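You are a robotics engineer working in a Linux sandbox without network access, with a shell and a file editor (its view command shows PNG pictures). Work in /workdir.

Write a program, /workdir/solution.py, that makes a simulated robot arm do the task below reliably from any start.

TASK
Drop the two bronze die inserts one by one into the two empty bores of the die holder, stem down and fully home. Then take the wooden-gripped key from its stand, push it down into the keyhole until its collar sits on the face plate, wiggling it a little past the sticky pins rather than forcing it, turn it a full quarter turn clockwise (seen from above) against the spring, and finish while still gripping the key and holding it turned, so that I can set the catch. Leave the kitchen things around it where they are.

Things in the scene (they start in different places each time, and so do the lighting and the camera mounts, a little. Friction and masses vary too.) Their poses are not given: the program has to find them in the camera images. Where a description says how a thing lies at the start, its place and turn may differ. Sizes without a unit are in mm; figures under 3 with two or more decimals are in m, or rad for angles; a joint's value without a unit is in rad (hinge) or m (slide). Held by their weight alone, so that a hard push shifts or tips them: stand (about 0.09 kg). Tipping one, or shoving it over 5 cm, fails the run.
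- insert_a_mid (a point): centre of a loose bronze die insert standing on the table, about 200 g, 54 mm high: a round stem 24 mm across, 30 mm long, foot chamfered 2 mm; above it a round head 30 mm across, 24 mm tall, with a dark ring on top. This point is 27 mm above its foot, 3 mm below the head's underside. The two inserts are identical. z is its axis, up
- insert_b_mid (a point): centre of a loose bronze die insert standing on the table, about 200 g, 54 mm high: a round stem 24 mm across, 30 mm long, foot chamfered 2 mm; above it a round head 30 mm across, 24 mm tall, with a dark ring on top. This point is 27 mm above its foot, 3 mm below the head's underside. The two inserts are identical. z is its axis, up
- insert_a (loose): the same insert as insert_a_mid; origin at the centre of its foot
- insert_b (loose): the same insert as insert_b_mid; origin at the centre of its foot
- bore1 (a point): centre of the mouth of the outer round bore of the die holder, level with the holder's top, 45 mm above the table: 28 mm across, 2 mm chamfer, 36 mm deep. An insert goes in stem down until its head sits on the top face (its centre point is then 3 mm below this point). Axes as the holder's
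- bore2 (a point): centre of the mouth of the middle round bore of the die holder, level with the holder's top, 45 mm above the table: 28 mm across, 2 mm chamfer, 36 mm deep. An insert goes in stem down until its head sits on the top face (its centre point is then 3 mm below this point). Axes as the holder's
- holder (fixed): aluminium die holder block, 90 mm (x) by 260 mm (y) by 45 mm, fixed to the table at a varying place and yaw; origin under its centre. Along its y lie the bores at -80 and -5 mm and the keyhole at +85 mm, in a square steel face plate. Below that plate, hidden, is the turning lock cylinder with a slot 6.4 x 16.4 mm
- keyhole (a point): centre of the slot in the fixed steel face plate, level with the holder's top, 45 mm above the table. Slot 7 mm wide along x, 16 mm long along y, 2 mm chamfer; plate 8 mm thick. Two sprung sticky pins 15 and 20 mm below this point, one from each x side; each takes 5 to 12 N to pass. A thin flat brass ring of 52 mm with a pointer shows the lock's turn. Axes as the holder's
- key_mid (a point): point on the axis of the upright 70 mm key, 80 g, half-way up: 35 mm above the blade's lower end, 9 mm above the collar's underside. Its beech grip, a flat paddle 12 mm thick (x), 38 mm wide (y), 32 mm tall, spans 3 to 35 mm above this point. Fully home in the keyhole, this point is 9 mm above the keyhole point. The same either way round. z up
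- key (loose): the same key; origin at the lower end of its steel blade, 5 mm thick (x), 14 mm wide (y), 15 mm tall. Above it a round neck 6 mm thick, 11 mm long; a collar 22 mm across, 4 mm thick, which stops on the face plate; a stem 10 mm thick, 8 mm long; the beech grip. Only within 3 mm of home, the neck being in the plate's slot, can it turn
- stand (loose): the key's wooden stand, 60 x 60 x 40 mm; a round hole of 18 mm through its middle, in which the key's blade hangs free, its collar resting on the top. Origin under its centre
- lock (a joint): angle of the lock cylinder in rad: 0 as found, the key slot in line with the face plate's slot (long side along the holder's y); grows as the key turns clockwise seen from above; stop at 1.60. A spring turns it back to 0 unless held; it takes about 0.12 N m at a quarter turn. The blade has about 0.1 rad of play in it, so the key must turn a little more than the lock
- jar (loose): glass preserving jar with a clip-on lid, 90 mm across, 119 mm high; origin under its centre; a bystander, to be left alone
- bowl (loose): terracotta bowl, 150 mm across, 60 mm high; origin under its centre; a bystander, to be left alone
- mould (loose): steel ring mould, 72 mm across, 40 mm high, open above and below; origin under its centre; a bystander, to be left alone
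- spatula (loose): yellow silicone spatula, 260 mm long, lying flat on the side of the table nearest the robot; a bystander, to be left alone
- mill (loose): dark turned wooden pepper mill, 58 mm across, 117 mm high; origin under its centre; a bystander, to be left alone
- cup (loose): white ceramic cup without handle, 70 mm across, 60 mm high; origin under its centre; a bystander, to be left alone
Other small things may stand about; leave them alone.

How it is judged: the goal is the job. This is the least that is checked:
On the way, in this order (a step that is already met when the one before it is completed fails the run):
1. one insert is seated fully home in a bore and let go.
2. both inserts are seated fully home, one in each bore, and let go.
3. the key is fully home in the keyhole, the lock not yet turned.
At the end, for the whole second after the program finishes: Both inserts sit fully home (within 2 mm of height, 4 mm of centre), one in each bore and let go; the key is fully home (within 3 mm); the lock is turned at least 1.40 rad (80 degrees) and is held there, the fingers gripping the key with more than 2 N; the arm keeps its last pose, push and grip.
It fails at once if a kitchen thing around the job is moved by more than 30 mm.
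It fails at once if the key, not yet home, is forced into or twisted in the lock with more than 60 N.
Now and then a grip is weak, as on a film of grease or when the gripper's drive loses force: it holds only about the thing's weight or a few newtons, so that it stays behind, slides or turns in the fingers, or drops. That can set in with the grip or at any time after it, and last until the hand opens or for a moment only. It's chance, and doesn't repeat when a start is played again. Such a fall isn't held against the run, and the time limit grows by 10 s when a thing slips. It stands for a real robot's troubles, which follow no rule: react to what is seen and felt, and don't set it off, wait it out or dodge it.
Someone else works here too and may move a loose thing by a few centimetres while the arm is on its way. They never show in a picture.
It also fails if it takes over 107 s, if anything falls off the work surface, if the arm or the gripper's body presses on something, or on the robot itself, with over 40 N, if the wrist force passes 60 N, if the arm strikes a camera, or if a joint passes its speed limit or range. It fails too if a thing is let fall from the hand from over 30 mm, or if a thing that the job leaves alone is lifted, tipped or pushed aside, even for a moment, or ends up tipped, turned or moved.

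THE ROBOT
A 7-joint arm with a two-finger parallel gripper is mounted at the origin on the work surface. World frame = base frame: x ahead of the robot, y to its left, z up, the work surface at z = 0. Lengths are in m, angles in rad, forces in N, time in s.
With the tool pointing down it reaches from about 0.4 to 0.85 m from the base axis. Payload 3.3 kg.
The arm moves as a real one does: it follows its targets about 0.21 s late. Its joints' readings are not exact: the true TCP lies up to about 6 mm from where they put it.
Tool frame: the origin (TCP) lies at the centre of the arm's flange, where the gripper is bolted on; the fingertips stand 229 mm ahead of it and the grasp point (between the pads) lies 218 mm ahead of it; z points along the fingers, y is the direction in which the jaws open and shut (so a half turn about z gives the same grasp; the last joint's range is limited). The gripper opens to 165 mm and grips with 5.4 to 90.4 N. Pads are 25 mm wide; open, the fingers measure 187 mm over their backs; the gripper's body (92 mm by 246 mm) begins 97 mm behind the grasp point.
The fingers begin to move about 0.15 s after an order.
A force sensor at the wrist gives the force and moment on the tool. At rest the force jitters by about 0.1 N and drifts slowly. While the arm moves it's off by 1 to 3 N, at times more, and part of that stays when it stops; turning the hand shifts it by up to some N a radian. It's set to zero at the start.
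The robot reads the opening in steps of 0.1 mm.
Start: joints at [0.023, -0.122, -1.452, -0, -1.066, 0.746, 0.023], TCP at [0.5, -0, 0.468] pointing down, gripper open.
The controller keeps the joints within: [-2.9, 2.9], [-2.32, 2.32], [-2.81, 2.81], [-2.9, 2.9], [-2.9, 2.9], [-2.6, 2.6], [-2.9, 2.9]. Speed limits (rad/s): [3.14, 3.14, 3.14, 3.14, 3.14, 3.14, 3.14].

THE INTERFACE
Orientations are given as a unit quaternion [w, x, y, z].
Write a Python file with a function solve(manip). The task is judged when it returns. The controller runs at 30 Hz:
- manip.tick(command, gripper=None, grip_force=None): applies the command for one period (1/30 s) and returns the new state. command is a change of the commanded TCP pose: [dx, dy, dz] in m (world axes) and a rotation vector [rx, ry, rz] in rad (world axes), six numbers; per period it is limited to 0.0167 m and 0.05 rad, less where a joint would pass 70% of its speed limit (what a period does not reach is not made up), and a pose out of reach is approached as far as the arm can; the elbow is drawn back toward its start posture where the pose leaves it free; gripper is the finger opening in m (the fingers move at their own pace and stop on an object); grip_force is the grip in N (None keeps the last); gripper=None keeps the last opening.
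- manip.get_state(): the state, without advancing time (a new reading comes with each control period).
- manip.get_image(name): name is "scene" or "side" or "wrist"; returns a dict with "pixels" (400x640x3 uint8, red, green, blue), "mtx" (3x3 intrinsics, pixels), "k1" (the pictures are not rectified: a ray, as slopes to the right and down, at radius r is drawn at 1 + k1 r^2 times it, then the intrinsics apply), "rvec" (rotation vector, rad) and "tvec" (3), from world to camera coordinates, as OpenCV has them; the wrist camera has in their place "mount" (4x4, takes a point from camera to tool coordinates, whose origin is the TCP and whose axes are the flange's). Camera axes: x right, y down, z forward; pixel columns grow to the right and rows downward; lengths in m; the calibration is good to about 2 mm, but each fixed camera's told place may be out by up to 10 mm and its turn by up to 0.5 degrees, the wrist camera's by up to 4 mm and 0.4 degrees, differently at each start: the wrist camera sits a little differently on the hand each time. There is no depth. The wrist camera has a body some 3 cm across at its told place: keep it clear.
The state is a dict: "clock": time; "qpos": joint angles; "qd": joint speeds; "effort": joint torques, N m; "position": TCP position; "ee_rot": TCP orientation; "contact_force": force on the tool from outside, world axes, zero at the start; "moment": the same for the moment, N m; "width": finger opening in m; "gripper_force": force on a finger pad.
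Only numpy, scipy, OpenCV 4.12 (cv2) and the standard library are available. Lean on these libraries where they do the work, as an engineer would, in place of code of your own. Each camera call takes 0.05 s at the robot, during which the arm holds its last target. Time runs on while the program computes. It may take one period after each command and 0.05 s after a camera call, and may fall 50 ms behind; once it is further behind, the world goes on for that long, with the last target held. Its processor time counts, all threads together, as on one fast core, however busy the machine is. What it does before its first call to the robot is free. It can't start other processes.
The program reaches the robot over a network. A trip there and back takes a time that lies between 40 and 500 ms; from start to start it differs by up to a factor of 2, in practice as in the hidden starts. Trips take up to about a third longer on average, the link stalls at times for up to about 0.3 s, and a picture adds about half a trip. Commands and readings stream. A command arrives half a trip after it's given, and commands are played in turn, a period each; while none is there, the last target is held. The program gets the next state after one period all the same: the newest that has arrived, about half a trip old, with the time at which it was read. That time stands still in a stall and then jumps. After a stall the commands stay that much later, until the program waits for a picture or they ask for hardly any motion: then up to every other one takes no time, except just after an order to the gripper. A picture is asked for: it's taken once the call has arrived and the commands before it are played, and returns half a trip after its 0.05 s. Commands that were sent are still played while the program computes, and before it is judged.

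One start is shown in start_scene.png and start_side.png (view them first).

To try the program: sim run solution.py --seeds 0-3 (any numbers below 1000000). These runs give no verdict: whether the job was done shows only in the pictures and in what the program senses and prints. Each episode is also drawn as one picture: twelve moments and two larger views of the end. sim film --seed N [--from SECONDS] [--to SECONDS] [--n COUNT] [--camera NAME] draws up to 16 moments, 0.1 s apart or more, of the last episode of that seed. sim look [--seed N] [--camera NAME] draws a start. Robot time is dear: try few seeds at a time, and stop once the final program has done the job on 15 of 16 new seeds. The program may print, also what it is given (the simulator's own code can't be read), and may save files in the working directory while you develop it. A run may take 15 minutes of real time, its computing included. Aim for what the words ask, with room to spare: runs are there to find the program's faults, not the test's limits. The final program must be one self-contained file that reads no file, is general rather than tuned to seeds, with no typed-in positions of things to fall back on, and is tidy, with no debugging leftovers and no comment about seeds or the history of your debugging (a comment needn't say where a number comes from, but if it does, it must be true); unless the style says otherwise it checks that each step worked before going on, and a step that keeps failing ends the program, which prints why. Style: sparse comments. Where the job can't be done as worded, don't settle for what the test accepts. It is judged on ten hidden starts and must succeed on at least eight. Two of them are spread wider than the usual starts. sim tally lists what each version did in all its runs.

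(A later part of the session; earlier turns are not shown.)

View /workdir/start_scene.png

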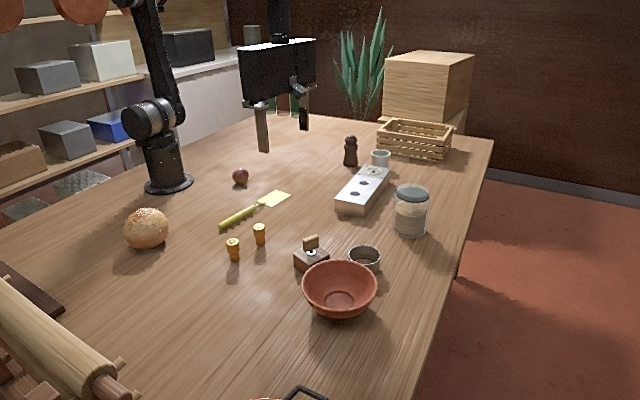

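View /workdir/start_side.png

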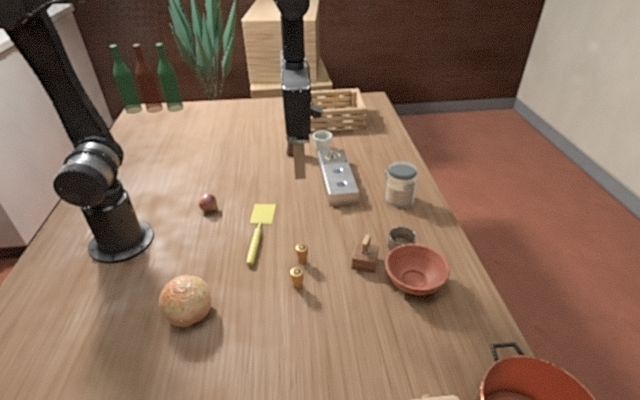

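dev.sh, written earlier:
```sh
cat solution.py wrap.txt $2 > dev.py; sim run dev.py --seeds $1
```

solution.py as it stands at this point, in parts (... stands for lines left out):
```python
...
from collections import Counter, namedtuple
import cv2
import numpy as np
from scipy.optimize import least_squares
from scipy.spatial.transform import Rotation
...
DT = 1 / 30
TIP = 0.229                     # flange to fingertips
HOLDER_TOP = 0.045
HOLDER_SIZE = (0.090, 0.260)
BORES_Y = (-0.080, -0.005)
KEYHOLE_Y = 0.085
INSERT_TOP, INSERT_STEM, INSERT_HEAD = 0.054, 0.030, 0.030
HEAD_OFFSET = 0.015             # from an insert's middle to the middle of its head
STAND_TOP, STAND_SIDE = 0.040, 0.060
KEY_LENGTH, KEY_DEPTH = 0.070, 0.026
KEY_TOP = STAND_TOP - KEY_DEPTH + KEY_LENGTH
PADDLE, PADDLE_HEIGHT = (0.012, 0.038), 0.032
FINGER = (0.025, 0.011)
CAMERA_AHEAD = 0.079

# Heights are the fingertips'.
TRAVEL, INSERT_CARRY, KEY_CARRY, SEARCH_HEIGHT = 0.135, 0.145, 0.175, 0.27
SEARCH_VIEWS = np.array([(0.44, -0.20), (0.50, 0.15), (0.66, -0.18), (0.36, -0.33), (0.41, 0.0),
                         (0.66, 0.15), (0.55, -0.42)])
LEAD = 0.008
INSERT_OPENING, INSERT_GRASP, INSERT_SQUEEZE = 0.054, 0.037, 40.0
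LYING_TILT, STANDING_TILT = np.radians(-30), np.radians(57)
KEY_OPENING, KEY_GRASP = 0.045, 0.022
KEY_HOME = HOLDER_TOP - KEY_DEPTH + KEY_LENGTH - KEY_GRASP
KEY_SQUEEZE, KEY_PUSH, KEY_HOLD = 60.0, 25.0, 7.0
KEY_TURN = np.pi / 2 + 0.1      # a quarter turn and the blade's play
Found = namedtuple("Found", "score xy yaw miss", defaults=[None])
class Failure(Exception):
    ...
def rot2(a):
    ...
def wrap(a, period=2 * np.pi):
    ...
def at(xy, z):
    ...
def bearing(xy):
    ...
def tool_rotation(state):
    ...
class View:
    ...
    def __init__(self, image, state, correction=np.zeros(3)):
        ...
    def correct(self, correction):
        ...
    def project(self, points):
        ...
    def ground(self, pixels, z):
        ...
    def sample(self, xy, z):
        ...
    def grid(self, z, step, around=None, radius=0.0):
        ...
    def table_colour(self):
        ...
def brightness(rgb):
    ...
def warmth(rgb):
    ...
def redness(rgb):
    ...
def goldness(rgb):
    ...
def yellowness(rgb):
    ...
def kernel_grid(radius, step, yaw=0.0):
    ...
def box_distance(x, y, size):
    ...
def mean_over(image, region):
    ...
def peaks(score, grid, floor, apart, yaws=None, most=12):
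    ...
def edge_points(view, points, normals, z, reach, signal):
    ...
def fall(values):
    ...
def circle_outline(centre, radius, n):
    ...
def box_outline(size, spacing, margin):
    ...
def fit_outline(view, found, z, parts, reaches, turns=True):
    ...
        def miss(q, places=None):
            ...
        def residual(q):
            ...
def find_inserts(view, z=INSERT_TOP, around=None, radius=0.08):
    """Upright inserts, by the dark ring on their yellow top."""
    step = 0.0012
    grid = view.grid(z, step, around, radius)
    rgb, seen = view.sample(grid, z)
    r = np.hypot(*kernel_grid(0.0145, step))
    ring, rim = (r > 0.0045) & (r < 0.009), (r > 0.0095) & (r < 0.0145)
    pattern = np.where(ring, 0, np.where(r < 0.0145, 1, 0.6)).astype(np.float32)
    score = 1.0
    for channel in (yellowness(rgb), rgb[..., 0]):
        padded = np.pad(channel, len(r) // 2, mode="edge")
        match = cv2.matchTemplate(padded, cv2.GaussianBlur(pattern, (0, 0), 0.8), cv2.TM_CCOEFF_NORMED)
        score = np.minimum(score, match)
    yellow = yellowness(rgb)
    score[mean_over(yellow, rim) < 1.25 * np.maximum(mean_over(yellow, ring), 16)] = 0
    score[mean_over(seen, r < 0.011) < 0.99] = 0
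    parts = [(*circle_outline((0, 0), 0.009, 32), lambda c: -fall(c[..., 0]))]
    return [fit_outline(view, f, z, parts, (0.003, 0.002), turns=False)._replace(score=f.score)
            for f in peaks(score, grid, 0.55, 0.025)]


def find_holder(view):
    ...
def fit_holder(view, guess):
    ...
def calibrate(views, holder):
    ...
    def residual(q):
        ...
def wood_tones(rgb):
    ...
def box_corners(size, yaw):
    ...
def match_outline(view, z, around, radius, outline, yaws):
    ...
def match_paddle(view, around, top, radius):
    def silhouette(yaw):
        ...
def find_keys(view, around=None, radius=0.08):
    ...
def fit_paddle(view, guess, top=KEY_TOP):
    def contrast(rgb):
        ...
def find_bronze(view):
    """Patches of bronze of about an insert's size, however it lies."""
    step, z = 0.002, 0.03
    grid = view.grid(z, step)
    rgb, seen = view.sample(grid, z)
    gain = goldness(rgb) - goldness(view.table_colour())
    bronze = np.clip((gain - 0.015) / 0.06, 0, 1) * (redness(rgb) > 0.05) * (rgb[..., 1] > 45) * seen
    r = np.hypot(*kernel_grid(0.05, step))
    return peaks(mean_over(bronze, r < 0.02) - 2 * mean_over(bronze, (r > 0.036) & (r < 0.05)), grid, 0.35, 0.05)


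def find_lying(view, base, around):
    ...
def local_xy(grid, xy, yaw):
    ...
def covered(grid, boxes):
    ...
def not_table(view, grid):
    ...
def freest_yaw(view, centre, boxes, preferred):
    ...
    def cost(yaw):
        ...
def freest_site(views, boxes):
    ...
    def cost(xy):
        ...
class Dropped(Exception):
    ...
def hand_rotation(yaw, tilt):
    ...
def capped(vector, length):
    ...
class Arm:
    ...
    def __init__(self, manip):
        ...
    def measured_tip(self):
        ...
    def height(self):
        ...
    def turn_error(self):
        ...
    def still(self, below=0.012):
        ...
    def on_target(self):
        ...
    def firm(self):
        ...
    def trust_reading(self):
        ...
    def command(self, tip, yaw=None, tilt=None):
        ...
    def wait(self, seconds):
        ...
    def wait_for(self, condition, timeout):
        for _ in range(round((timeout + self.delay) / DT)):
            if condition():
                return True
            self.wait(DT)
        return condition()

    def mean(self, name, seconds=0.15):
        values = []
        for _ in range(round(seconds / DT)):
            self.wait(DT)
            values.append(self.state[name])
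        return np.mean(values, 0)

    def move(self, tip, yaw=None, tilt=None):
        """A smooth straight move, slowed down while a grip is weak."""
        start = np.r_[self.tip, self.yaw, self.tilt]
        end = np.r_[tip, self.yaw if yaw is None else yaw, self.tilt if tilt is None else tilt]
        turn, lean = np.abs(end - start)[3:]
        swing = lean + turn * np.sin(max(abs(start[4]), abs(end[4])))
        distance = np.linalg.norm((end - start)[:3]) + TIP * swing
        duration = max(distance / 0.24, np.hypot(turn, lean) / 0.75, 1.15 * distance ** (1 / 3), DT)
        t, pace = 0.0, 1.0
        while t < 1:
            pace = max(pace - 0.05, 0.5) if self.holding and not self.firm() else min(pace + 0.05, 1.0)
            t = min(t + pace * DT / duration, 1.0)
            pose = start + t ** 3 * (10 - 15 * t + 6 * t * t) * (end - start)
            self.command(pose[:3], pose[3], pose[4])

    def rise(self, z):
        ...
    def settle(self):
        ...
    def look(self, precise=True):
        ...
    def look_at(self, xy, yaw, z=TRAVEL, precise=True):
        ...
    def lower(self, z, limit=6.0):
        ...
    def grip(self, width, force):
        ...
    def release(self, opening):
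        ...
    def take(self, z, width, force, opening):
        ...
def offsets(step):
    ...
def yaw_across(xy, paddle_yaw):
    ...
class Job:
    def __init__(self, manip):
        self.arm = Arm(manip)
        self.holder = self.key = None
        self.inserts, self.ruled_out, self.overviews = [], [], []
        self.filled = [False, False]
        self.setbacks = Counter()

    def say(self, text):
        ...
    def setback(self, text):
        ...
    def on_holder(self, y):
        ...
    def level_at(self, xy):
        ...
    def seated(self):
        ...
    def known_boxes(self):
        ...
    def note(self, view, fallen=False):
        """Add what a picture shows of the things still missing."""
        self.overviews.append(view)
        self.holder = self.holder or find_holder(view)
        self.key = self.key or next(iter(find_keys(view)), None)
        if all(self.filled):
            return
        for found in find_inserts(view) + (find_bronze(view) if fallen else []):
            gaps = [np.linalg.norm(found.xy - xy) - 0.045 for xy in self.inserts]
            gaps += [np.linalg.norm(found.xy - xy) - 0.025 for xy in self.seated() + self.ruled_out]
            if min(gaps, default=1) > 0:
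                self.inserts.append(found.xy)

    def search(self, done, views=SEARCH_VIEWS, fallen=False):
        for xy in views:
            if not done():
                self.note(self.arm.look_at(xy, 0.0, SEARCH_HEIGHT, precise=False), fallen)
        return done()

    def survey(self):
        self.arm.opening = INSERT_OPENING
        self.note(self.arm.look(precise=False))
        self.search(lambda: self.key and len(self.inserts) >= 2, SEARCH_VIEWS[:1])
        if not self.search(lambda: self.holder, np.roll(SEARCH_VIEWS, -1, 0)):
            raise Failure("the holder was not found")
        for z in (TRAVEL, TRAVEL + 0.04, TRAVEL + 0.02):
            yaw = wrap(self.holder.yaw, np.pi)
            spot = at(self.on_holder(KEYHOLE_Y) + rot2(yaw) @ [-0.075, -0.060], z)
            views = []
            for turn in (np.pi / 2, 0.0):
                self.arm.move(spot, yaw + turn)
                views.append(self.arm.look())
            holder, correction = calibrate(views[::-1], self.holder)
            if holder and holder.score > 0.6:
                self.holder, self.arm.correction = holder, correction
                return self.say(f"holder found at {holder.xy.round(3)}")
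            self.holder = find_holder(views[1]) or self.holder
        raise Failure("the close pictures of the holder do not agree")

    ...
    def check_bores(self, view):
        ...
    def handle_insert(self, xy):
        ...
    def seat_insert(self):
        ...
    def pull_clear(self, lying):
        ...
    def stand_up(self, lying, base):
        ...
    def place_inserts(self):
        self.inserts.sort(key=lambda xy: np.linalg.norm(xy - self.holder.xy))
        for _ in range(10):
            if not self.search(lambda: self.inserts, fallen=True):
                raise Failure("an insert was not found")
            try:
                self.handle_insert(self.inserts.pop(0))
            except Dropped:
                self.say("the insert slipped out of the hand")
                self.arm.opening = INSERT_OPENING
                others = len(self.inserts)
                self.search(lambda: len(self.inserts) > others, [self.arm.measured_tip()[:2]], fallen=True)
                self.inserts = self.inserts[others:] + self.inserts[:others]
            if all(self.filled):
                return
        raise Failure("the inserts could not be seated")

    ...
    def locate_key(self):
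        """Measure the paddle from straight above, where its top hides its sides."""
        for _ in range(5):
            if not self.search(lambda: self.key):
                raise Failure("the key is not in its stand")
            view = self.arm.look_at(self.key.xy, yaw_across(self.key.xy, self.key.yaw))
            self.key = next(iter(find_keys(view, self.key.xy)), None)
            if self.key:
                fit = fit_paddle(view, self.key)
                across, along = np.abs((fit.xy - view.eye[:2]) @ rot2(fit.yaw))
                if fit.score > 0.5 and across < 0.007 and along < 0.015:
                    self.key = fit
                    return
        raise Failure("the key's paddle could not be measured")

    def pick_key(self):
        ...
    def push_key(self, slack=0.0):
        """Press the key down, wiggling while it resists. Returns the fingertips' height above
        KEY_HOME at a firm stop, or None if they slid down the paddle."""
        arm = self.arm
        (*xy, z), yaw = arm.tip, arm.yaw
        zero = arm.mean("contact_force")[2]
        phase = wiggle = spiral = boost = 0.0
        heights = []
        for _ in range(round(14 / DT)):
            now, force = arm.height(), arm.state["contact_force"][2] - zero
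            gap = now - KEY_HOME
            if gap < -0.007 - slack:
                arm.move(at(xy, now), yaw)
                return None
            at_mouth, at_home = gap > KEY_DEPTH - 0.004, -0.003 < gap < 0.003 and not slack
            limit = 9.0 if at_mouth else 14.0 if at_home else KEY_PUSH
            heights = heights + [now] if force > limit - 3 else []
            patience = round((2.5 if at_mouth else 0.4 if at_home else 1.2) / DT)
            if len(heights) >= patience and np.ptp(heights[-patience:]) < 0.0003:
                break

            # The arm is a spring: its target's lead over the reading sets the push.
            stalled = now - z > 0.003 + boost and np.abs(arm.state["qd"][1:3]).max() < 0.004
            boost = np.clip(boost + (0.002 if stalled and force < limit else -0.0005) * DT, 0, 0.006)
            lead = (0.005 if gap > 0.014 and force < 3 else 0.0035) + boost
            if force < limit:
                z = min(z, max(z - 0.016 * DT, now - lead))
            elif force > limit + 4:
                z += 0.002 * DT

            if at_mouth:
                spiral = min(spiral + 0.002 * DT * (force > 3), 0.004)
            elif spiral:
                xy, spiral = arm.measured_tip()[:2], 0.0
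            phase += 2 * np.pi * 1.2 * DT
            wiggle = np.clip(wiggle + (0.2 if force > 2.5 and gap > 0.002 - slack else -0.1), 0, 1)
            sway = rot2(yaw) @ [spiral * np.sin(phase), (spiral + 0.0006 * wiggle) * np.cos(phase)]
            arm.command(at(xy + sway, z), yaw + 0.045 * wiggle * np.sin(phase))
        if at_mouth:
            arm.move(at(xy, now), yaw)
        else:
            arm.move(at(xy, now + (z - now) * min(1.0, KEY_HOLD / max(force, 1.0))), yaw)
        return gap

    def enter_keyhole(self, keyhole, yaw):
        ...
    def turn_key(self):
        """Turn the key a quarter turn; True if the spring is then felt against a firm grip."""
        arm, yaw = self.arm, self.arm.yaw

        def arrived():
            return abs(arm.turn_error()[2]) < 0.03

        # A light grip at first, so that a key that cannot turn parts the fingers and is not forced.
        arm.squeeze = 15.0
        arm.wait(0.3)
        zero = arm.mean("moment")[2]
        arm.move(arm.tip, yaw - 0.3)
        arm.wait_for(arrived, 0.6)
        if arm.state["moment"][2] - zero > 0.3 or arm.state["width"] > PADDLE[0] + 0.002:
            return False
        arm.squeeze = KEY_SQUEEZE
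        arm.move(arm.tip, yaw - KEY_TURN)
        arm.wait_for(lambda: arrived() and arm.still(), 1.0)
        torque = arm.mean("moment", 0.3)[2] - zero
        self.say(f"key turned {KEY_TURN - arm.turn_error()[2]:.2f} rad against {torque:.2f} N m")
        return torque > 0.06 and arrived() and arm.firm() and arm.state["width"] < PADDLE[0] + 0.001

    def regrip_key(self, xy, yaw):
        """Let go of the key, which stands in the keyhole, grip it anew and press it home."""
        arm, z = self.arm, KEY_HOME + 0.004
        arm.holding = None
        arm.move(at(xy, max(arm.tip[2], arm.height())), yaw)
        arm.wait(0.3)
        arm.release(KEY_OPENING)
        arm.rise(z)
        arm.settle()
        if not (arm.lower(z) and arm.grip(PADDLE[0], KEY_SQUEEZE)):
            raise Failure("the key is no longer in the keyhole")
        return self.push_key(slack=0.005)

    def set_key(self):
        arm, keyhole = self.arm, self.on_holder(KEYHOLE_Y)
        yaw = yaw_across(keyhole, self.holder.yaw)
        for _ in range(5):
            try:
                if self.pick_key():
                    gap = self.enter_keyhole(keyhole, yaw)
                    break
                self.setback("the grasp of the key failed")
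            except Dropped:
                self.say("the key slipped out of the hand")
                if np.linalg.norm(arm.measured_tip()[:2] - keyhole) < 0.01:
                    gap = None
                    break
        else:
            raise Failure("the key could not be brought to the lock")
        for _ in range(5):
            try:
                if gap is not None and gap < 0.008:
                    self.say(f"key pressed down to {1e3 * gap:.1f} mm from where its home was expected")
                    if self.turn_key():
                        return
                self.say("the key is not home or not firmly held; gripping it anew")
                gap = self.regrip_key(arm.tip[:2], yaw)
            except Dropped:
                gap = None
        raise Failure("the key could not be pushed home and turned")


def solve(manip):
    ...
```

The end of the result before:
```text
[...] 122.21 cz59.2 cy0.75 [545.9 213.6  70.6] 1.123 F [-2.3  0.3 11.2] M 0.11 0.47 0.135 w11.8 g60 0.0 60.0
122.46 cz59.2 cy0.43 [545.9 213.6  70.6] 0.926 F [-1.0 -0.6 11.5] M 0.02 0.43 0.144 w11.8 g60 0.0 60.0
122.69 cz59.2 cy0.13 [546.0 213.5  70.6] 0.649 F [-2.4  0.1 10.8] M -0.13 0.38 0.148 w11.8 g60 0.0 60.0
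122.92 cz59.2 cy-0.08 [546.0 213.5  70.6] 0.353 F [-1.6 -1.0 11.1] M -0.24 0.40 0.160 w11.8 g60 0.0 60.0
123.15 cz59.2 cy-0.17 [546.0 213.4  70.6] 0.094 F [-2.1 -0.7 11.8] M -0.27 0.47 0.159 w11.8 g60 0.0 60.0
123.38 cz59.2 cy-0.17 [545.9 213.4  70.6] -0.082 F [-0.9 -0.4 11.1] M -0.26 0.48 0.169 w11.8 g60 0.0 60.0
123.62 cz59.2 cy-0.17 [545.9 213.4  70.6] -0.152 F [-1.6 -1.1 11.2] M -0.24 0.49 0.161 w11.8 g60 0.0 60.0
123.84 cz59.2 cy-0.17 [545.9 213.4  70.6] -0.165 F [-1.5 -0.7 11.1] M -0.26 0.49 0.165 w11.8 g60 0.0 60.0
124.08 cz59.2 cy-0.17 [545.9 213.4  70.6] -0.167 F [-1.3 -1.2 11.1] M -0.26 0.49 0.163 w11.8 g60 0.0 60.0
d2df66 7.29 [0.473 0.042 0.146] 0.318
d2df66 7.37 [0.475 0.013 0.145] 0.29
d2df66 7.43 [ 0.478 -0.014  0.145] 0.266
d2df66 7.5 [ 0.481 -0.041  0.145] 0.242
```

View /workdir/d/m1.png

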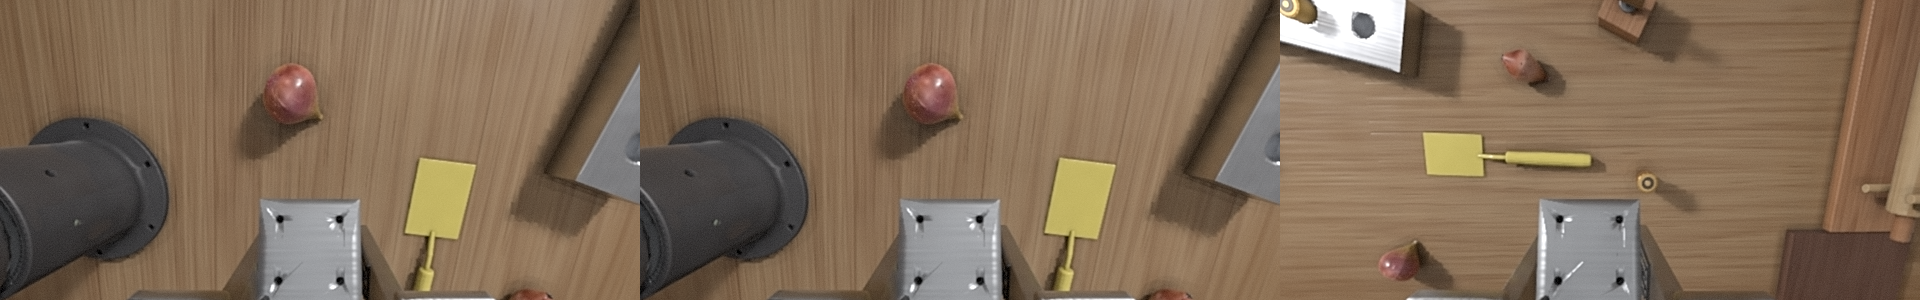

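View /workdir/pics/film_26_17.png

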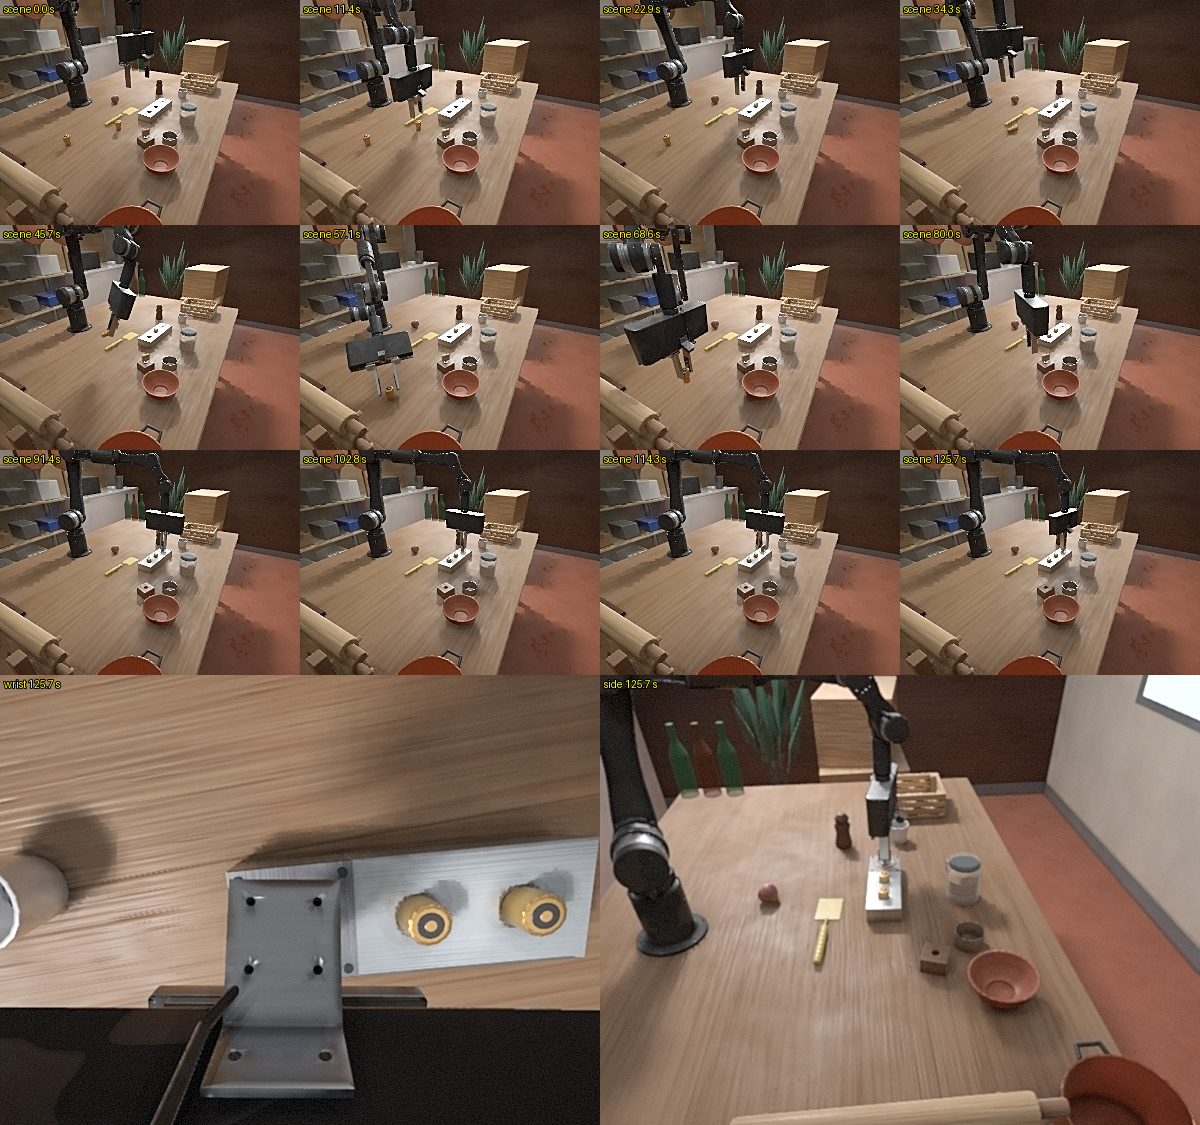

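```bash
cd /workdir; cat > t5.py <<'E'
import pickle,glob
exec(open('solution.py').read().replace("peaks(score, grid, 0.55, 0.025)","peaks(score, grid, 0.42, 0.025)"))
from multiprocessing import Pool
def work(fn):
    rec,log=pickle.load(open(fn,'rb')); out=[]; last=None
    for n,im,s in rec:
        if last is not None and np.linalg.norm(s['position']-last)<.005: continue
        last=s['position']; v=View(im,s)
        for f in find_inserts(v,.06):
            p,_=circle_outline(f.xy,.012,24); c=v.sample(p[None],.06)[0].mean((0,1))
            g=v.grid(.06,.0008,f.xy,.0232); t=v.sample(g,.06)[0][:,:,::-1].astype(np.uint8).copy()
            out.append((f.score,goldness(c),redness(c),np.linalg.norm(f.xy-v.eye[:2]),s['position'][2],t))
    return out
A=sum(Pool(4).map(work,glob.glob('d/run_*.pkl')),[]); A.sort(key=lambda a:a[0]); print(len(A))
T=[]
for a in A[:150]:
    t=cv2.resize(a[5],(110,110)); cv2.putText(t,'%.2f d%.2f'%(a[0],a[3]),(1,11),0,.4,(255,255,255)); cv2.putText(t,'g%.2f r%.2f'%a[1:3],(1,105),0,.4,(255,255,255)); T.append(t)
cv2.imwrite('d/m1.png',np.vstack([np.hstack(T[i:i+15]) for i in range(0,150,15)]))
B=[a for a in A if a[0]>.6]; print('gold',np.percentile([a[1] for a in B],[0,1,5,50]),'red',np.percentile([a[2] for a in B],[0,50,99,100]))
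print('near',np.percentile([a[0] for a in A if a[3]<.05 and a[4]<.42],[0,1,5,10,50]))
E
OPENBLAS_NUM_THREADS=1 python3 t5.py
```

View /workdir/d/m1.png

```text
200
gold [0.12845413 0.13445527 0.13906095 0.1721299 ] red [0.0466256  0.08662077 0.11299305 0.11566397]
near [0.69562376 0.70118757 0.72380847 0.73196372 0.77535301]
```

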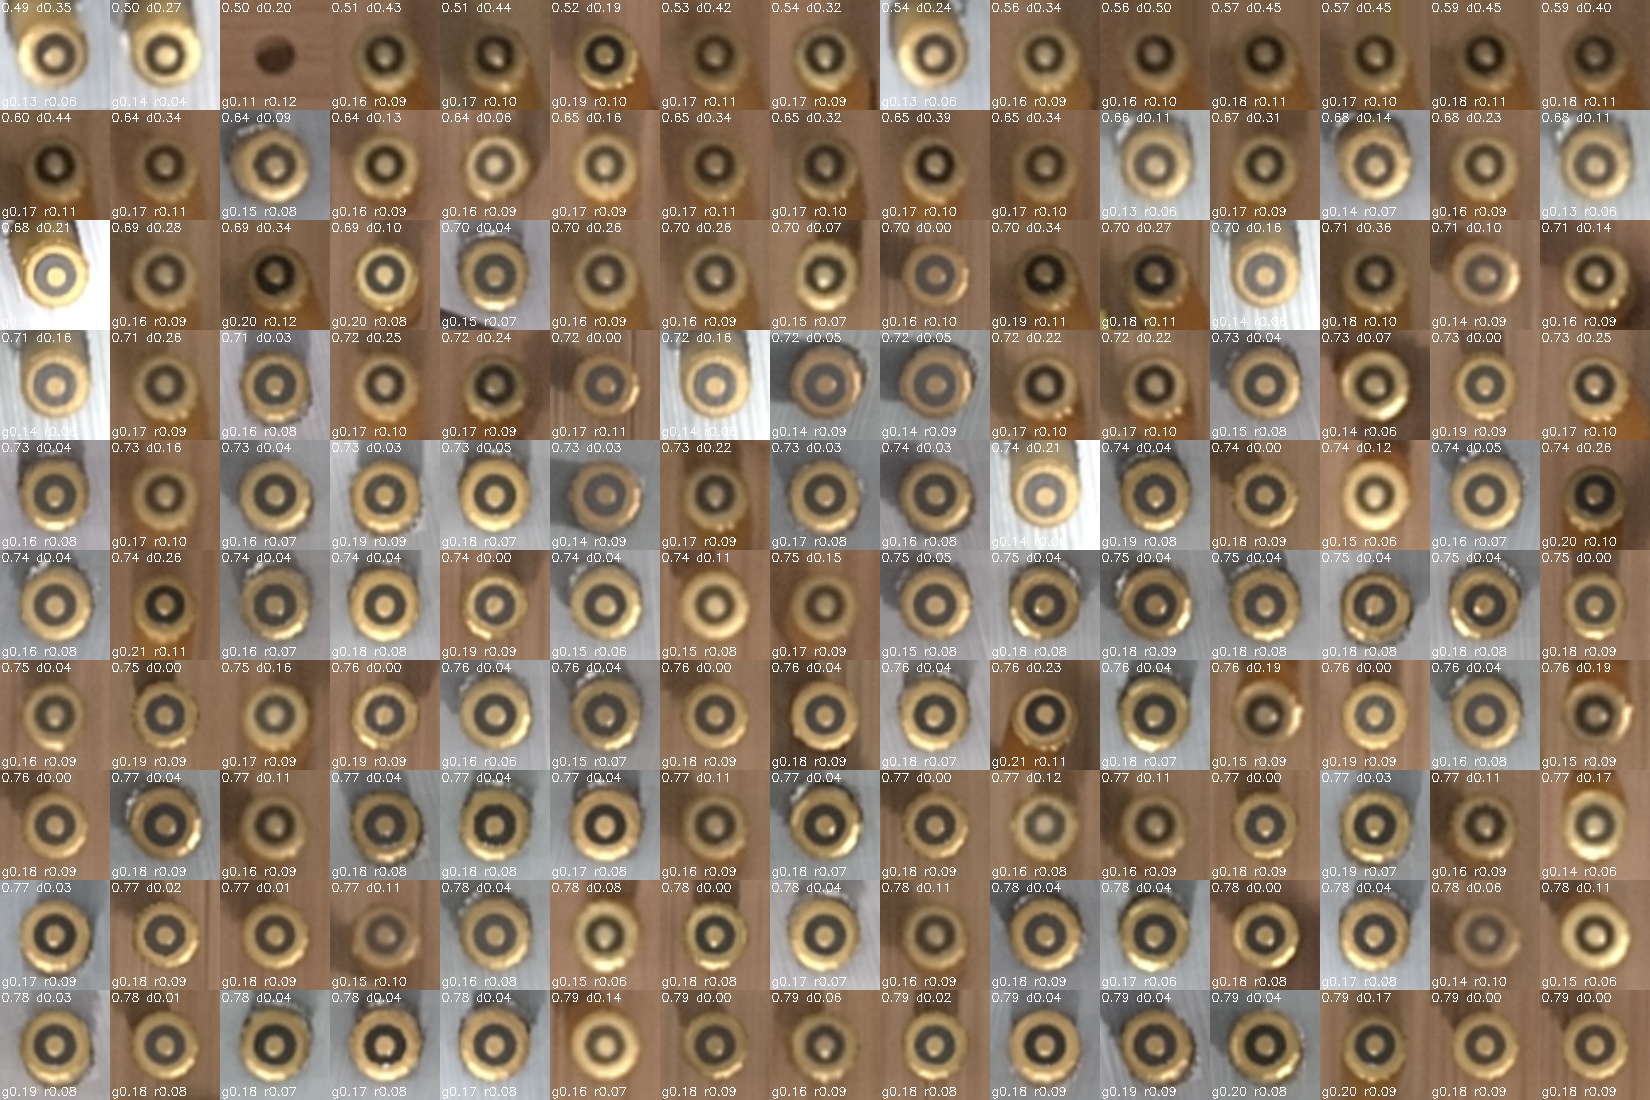

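```bash
cd /workdir; python3 - <<'E'
s=open('solution.py').read()
def rep(a,b):
    global s
    assert s.count(a)==1,(a,s.count(a)); s=s.replace(a,b)
a=s.index("SEARCH_VIEWS = "); b=s.index("LEAD = ")
s=s[:a]+'''# Places for the camera that together show the whole work area.
VIEWS_RIGHT = [(0.42, -0.20), (0.35, -0.34), (0.41, -0.02), (0.66, -0.18), (0.55, -0.42)]
VIEWS_LEFT = [(0.50, 0.15), (0.68, 0.15), (0.42, 0.30)]
'''+s[b:]
rep("views=SEARCH_VIEWS, fallen=False","views, fallen=False")
rep("self.arm.look_at(xy, 0.0, SEARCH_HEIGHT","self.arm.look_at(np.array(xy), 0.0, SEARCH_HEIGHT")
rep("self.key and len(self.inserts) >= 2, SEARCH_VIEWS[:1])","len(self.inserts) >= 2, VIEWS_RIGHT[:2])")
rep("np.roll(SEARCH_VIEWS, -1, 0))","VIEWS_LEFT + VIEWS_RIGHT)")
rep("self.search(lambda: self.inserts, fallen=True)","self.search(lambda: self.inserts, VIEWS_RIGHT + VIEWS_LEFT, fallen=True)")
rep("self.search(lambda: self.key):","self.search(lambda: self.key, VIEWS_RIGHT[::-1] + VIEWS_LEFT):")
rep("if min(gaps, default=1) > 0:","if min(gaps, default=1) > 0 and 0.3 < np.linalg.norm(found.xy) < 0.85:")
rep('''    bronze = np.clip((gain - 0.015) / 0.06, 0, 1) * (redness(rgb) > 0.05) * (rgb[..., 1] > 45) * seen
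''','''    possible = seen & (redness(rgb) > 0.05) & (redness(rgb) < 0.22) & (rgb[..., 1] > 45)
    bronze = np.clip((gain - 0.015) / 0.06, 0, 1) * possible
''')
rep("peaks(score, grid, 0.55, 0.025)","peaks(score, grid, 0.53, 0.025)")
a=s.index("    def mean(self"); b=s.index("    def move(self")
s=s[:a]+'''    def load(self, seconds=0.15):
        """The mean upward force and anticlockwise torque on the hand."""
        values = []
        for _ in range(round(seconds / DT)):
            self.wait(DT)
            values.append((self.state["contact_force"][2], self.state["moment"][2]))
        return np.mean(values, 0)

'''+s[b:]
rep('''        zero = arm.mean("contact_force")[2]
''','''        zero, self.torque_zero = arm.load()
''')
rep('''        zero = arm.mean("moment")[2]
''','')
rep('''        if arm.state["moment"][2] - zero > 0.3 or arm.state["width"] > PADDLE[0] + 0.002:
''','''        if (arm.state["moment"][2] - self.torque_zero > 0.3 or arm.state["width"] > PADDLE[0] + 0.002
                or not arm.firm()):
''')
rep('arm.mean("moment", 0.3)[2] - zero','arm.load(0.3)[1] - self.torque_zero')
rep("torque > 0.06","torque > 0.05")
rep("        self.setbacks = Counter()\n","        self.setbacks = Counter()\n        self.torque_zero = 0.0\n")
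rep("def regrip_key(self, xy, yaw):","def regrip_key(self, yaw, slack):")
rep('''grip it anew and press it home."""
        arm, z = self.arm, KEY_HOME + 0.004
''','''grip it anew and press it home.
        With slack the fingers take it that much higher, as it may still stand on a pin."""
        arm, xy, z = self.arm, self.arm.tip[:2], KEY_HOME + slack
''')
rep("return self.push_key(slack=0.005)","return self.push_key(slack)")
rep('''                gap = self.regrip_key(arm.tip[:2], yaw)
''','''                only_weak = gap is not None and abs(gap) < 0.003 and not arm.firm()
                gap = self.regrip_key(yaw, 0.0 if only_weak else 0.005)
''')
rep("gap is not None and gap < 0.008","gap is not None and gap < 0.009")
open('solution.py','w').write(s)
E
sed -i 's/^for f in .*/for f in ("370ffd","f78734","44d421"):/' t4.py; python3 - <<'E'
import pickle,glob
exec(open('/workdir/solution.py').read())
for f in ('370ffd','f78734','44d421','5511c8','3a075c','d2df66','29f784','a58a88'):
    rec,log=pickle.load(open(f'/workdir/d/run_{f}.pkl','rb'))
    for n,im,s in rec:
        if s['position'][2]>.48 and s['clock']>10:
            v=View(im,s); I=find_inserts(v); print(f,round(s['clock']),[(round(b.score,2),*b.xy.round(2).tolist()) for b in find_bronze(v) if all(np.linalg.norm(b.xy-i.xy)>.045 for i in I)])
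E
```

```bash
cd /workdir; sh dev.sh 19-26 | grep -v drawn | cut -c1-200
```

```text
370ffd 16 [(0.61, 0.5, 0.14)]
370ffd 16 [(0.61, 0.5, 0.14)]
370ffd 17 [(0.58, 0.5, 0.14)]
370ffd 27 [(0.75, 0.62, 0.04), (0.56, 0.5, 0.14)]
370ffd 27 [(0.77, 0.62, 0.04), (0.58, 0.5, 0.14)]
370ffd 28 [(0.76, 0.62, 0.04), (0.57, 0.5, 0.14)]
370ffd 40 [(0.76, 0.62, 0.04), (0.51, 0.5, 0.14)]
370ffd 41 [(0.77, 0.62, 0.04), (0.61, 0.5, 0.14)]
f78734 17 []
f78734 17 []
f78734 30 [(0.47, 0.55, 0.33)]
f78734 30 [(0.48, 0.55, 0.33)]
f78734 31 [(0.49, 0.55, 0.33)]
f78734 43 [(0.48, 0.56, 0.33)]
f78734 44 [(0.49, 0.55, 0.33)]
44d421 27 [(0.51, 0.59, 0.2), (0.38, 0.24, 0.09)]
44d421 33 [(0.51, 0.59, 0.2), (0.38, 0.24, 0.09)]
44d421 35 [(0.72, 0.36, -0.27), (0.37, 0.56, -0.22)]
44d421 45 [(0.82, 0.51, -0.01)]
5511c8 24 [(0.58, 0.33, -0.35), (0.56, 0.37, -0.12), (0.49, 0.55, 0.14), (0.44, 0.25, 0.1)]
5511c8 34 [(0.84, 0.43, -0.16)]
3a075c 35 [(0.47, 0.63, 0.19)]
3a075c 36 [(0.81, 0.43, -0.15), (0.37, 0.24, 0.09)]
3a075c 36 [(0.82, 0.44, -0.15), (0.37, 0.24, 0.1)]
d2df66 30 [(0.45, 0.5, 0.02)]
d2df66 30 [(0.43, 0.5, 0.02)]
29f784 16 [(0.49, 0.54, 0.26)]
a58a88 17 [(0.51, 0.6, 0.01), (0.5, 0.5, -0.34)]
```

```text
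seed 19: ran (70.05 s, 0.84 s of it while the program computed)
  peaks (forces smoothed over 0.04 s; joint_speed as a share of its limit): {'wrist_N': 19.13, 'joint_speed': 0.65}
  printed:
    d/run_053e6d.pkl
      9.9 s: holder found at [0.465 0.231]
     23.4 s: 1 of 2 inserts seated
     38.5 s: 2 of 2 inserts seated
     54.0 s: key pressed down to -0.6 mm from where its home was expected
     59.4 s: key turned 1.67 rad against 0.14 N m
     59.4 s: the key is not home or not firmly held; gripping it anew
     64.8 s: key pressed down to -0.4 mm from where its home was expected
     68.6 s: key turned 1.67 rad against 0.17 N m
     68.6 s: done: holding the key turned
seed 20: ran (57.08 s, 0.46 s of it while the program computed)
  peaks (forces smoothed over 0.04 s; joint_speed as a share of its limit): {'wrist_N': 17.09, 'joint_speed': 0.67}; upsets: ['insert_a was moved 26 mm at 11.1 s']
  printed:
    d/run_d56d2c.pkl
      8.1 s: holder found at [0.638 0.168]
     22.0 s: 1 of 2 inserts seated
     37.0 s: 2 of 2 inserts seated
     51.9 s: key pressed down to 0.1 mm from where its home was expected
     55.6 s: key turned 1.67 rad against 0.12 N m
     55.6 s: done: holding the key turned
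seed 21: ran (65.88 s, 0.57 s of it while the program computed)
  peaks (forces smoothed over 0.04 s; joint_speed as a share of its limit): {'wrist_N': 25.4, 'joint_speed': 0.65}
  printed:
    d/run_bdc884.pkl
      8.3 s: holder found at [0.606 0.267]
     23.2 s: 1 of 2 inserts seated
     37.9 s: 2 of 2 inserts seated
     53.5 s: the key is not home or not firmly held; gripping it anew
     60.6 s: key pressed down to 4.6 mm from where its home was expected
     64.5 s: key turned 1.67 rad against 0.13 N m
     64.5 s: done: holding the key turned
seed 22: ran (69.83 s, 0.44 s of it while the program computed)
  peaks (forces smoothed over 0.04 s; joint_speed as a share of its limit): {'wrist_N': 29.48, 'joint_speed': 0.43}
  printed:
    d/run_af35f6.pkl
      8.3 s: holder found at [0.484 0.165]
     20.9 s: 1 of 2 inserts seated
     34.2 s: 2 of 2 inserts seated
     49.4 s: key pressed down to -0.9 mm from where its home was expected
     50.4 s: the key is not home or not firmly held; gripping it anew
     54.5 s: the key is not home or not firmly held; gripping it anew
     59.0 s: the key is not home or not firmly held; gripping it anew
     64.5 s: key pressed down to 4.7 mm from where its home was expected
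     68.4 s: key turned 1.66 rad against 0.15 N m
     68.4 s: done: holding the key turned
seed 23: ran (57.13 s, 0.31 s of it while the program computed)
  peaks (forces smoothed over 0.04 s; joint_speed as a share of its limit): {'wrist_N': 18.54, 'joint_speed': 0.64}; upsets: ['insert_a was moved 27 mm at 9.0 s']
  printed:
    d/run_4247f8.pkl
      7.9 s: holder found at [0.527 0.131]
     21.7 s: 1 of 2 inserts seated
     35.4 s: 2 of 2 inserts seated
     51.7 s: key pressed down to -0.4 mm from where its home was expected
     55.6 s: key turned 1.67 rad against 0.17 N m
     55.6 s: done: holding the key turned
seed 24: ran (58.75 s, 0.77 s of it while the program computed)
  peaks (forces smoothed over 0.04 s; joint_speed as a share of its limit): {'wrist_N': 21.16, 'joint_speed': 0.52}; upsets: ['insert_a was moved 35 mm at 9.4 s']
  printed:
    d/run_72a02f.pkl
      8.3 s: holder found at [0.453 0.04 ]
     21.7 s: 1 of 2 inserts seated
     35.7 s: 2 of 2 inserts seated
     53.4 s: key pressed down to -0.9 mm from where its home was expected
     57.3 s: key turned 1.67 rad against 0.19 N m
     57.3 s: done: holding the key turned
seed 25: ran (57.9 s, 0.3 s of it while the program computed)
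  peaks (forces smoothed over 0.04 s; joint_speed as a share of its limit): {'wrist_N': 17.14, 'joint_speed': 0.6}
  printed:
    d/run_8c3146.pkl
      6.2 s: holder found at [0.586 0.199]
     19.9 s: 1 of 2 inserts seated
     34.6 s: 2 of 2 inserts seated
     52.6 s: key pressed down to -0.1 mm from where its home was expected
     56.5 s: key turned 1.67 rad against 0.16 N m
     56.5 s: done: holding the key turned
seed 26: ran (57.95 s, 0.42 s of it while the program computed)
  peaks (forces smoothed over 0.04 s; joint_speed as a share of its limit): {'wrist_N': 17.98, 'joint_speed': 0.63}
  printed:
    d/run_eca896.pkl
      8.2 s: holder found at [0.578 0.242]
     22.4 s: 1 of 2 inserts seated
     37.2 s: 2 of 2 inserts seated
     52.7 s: key pressed down to 0.0 mm from where its home was expected
     56.5 s: key turned 1.67 rad against 0.22 N m
     56.5 s: done: holding the key turned
8 run
```

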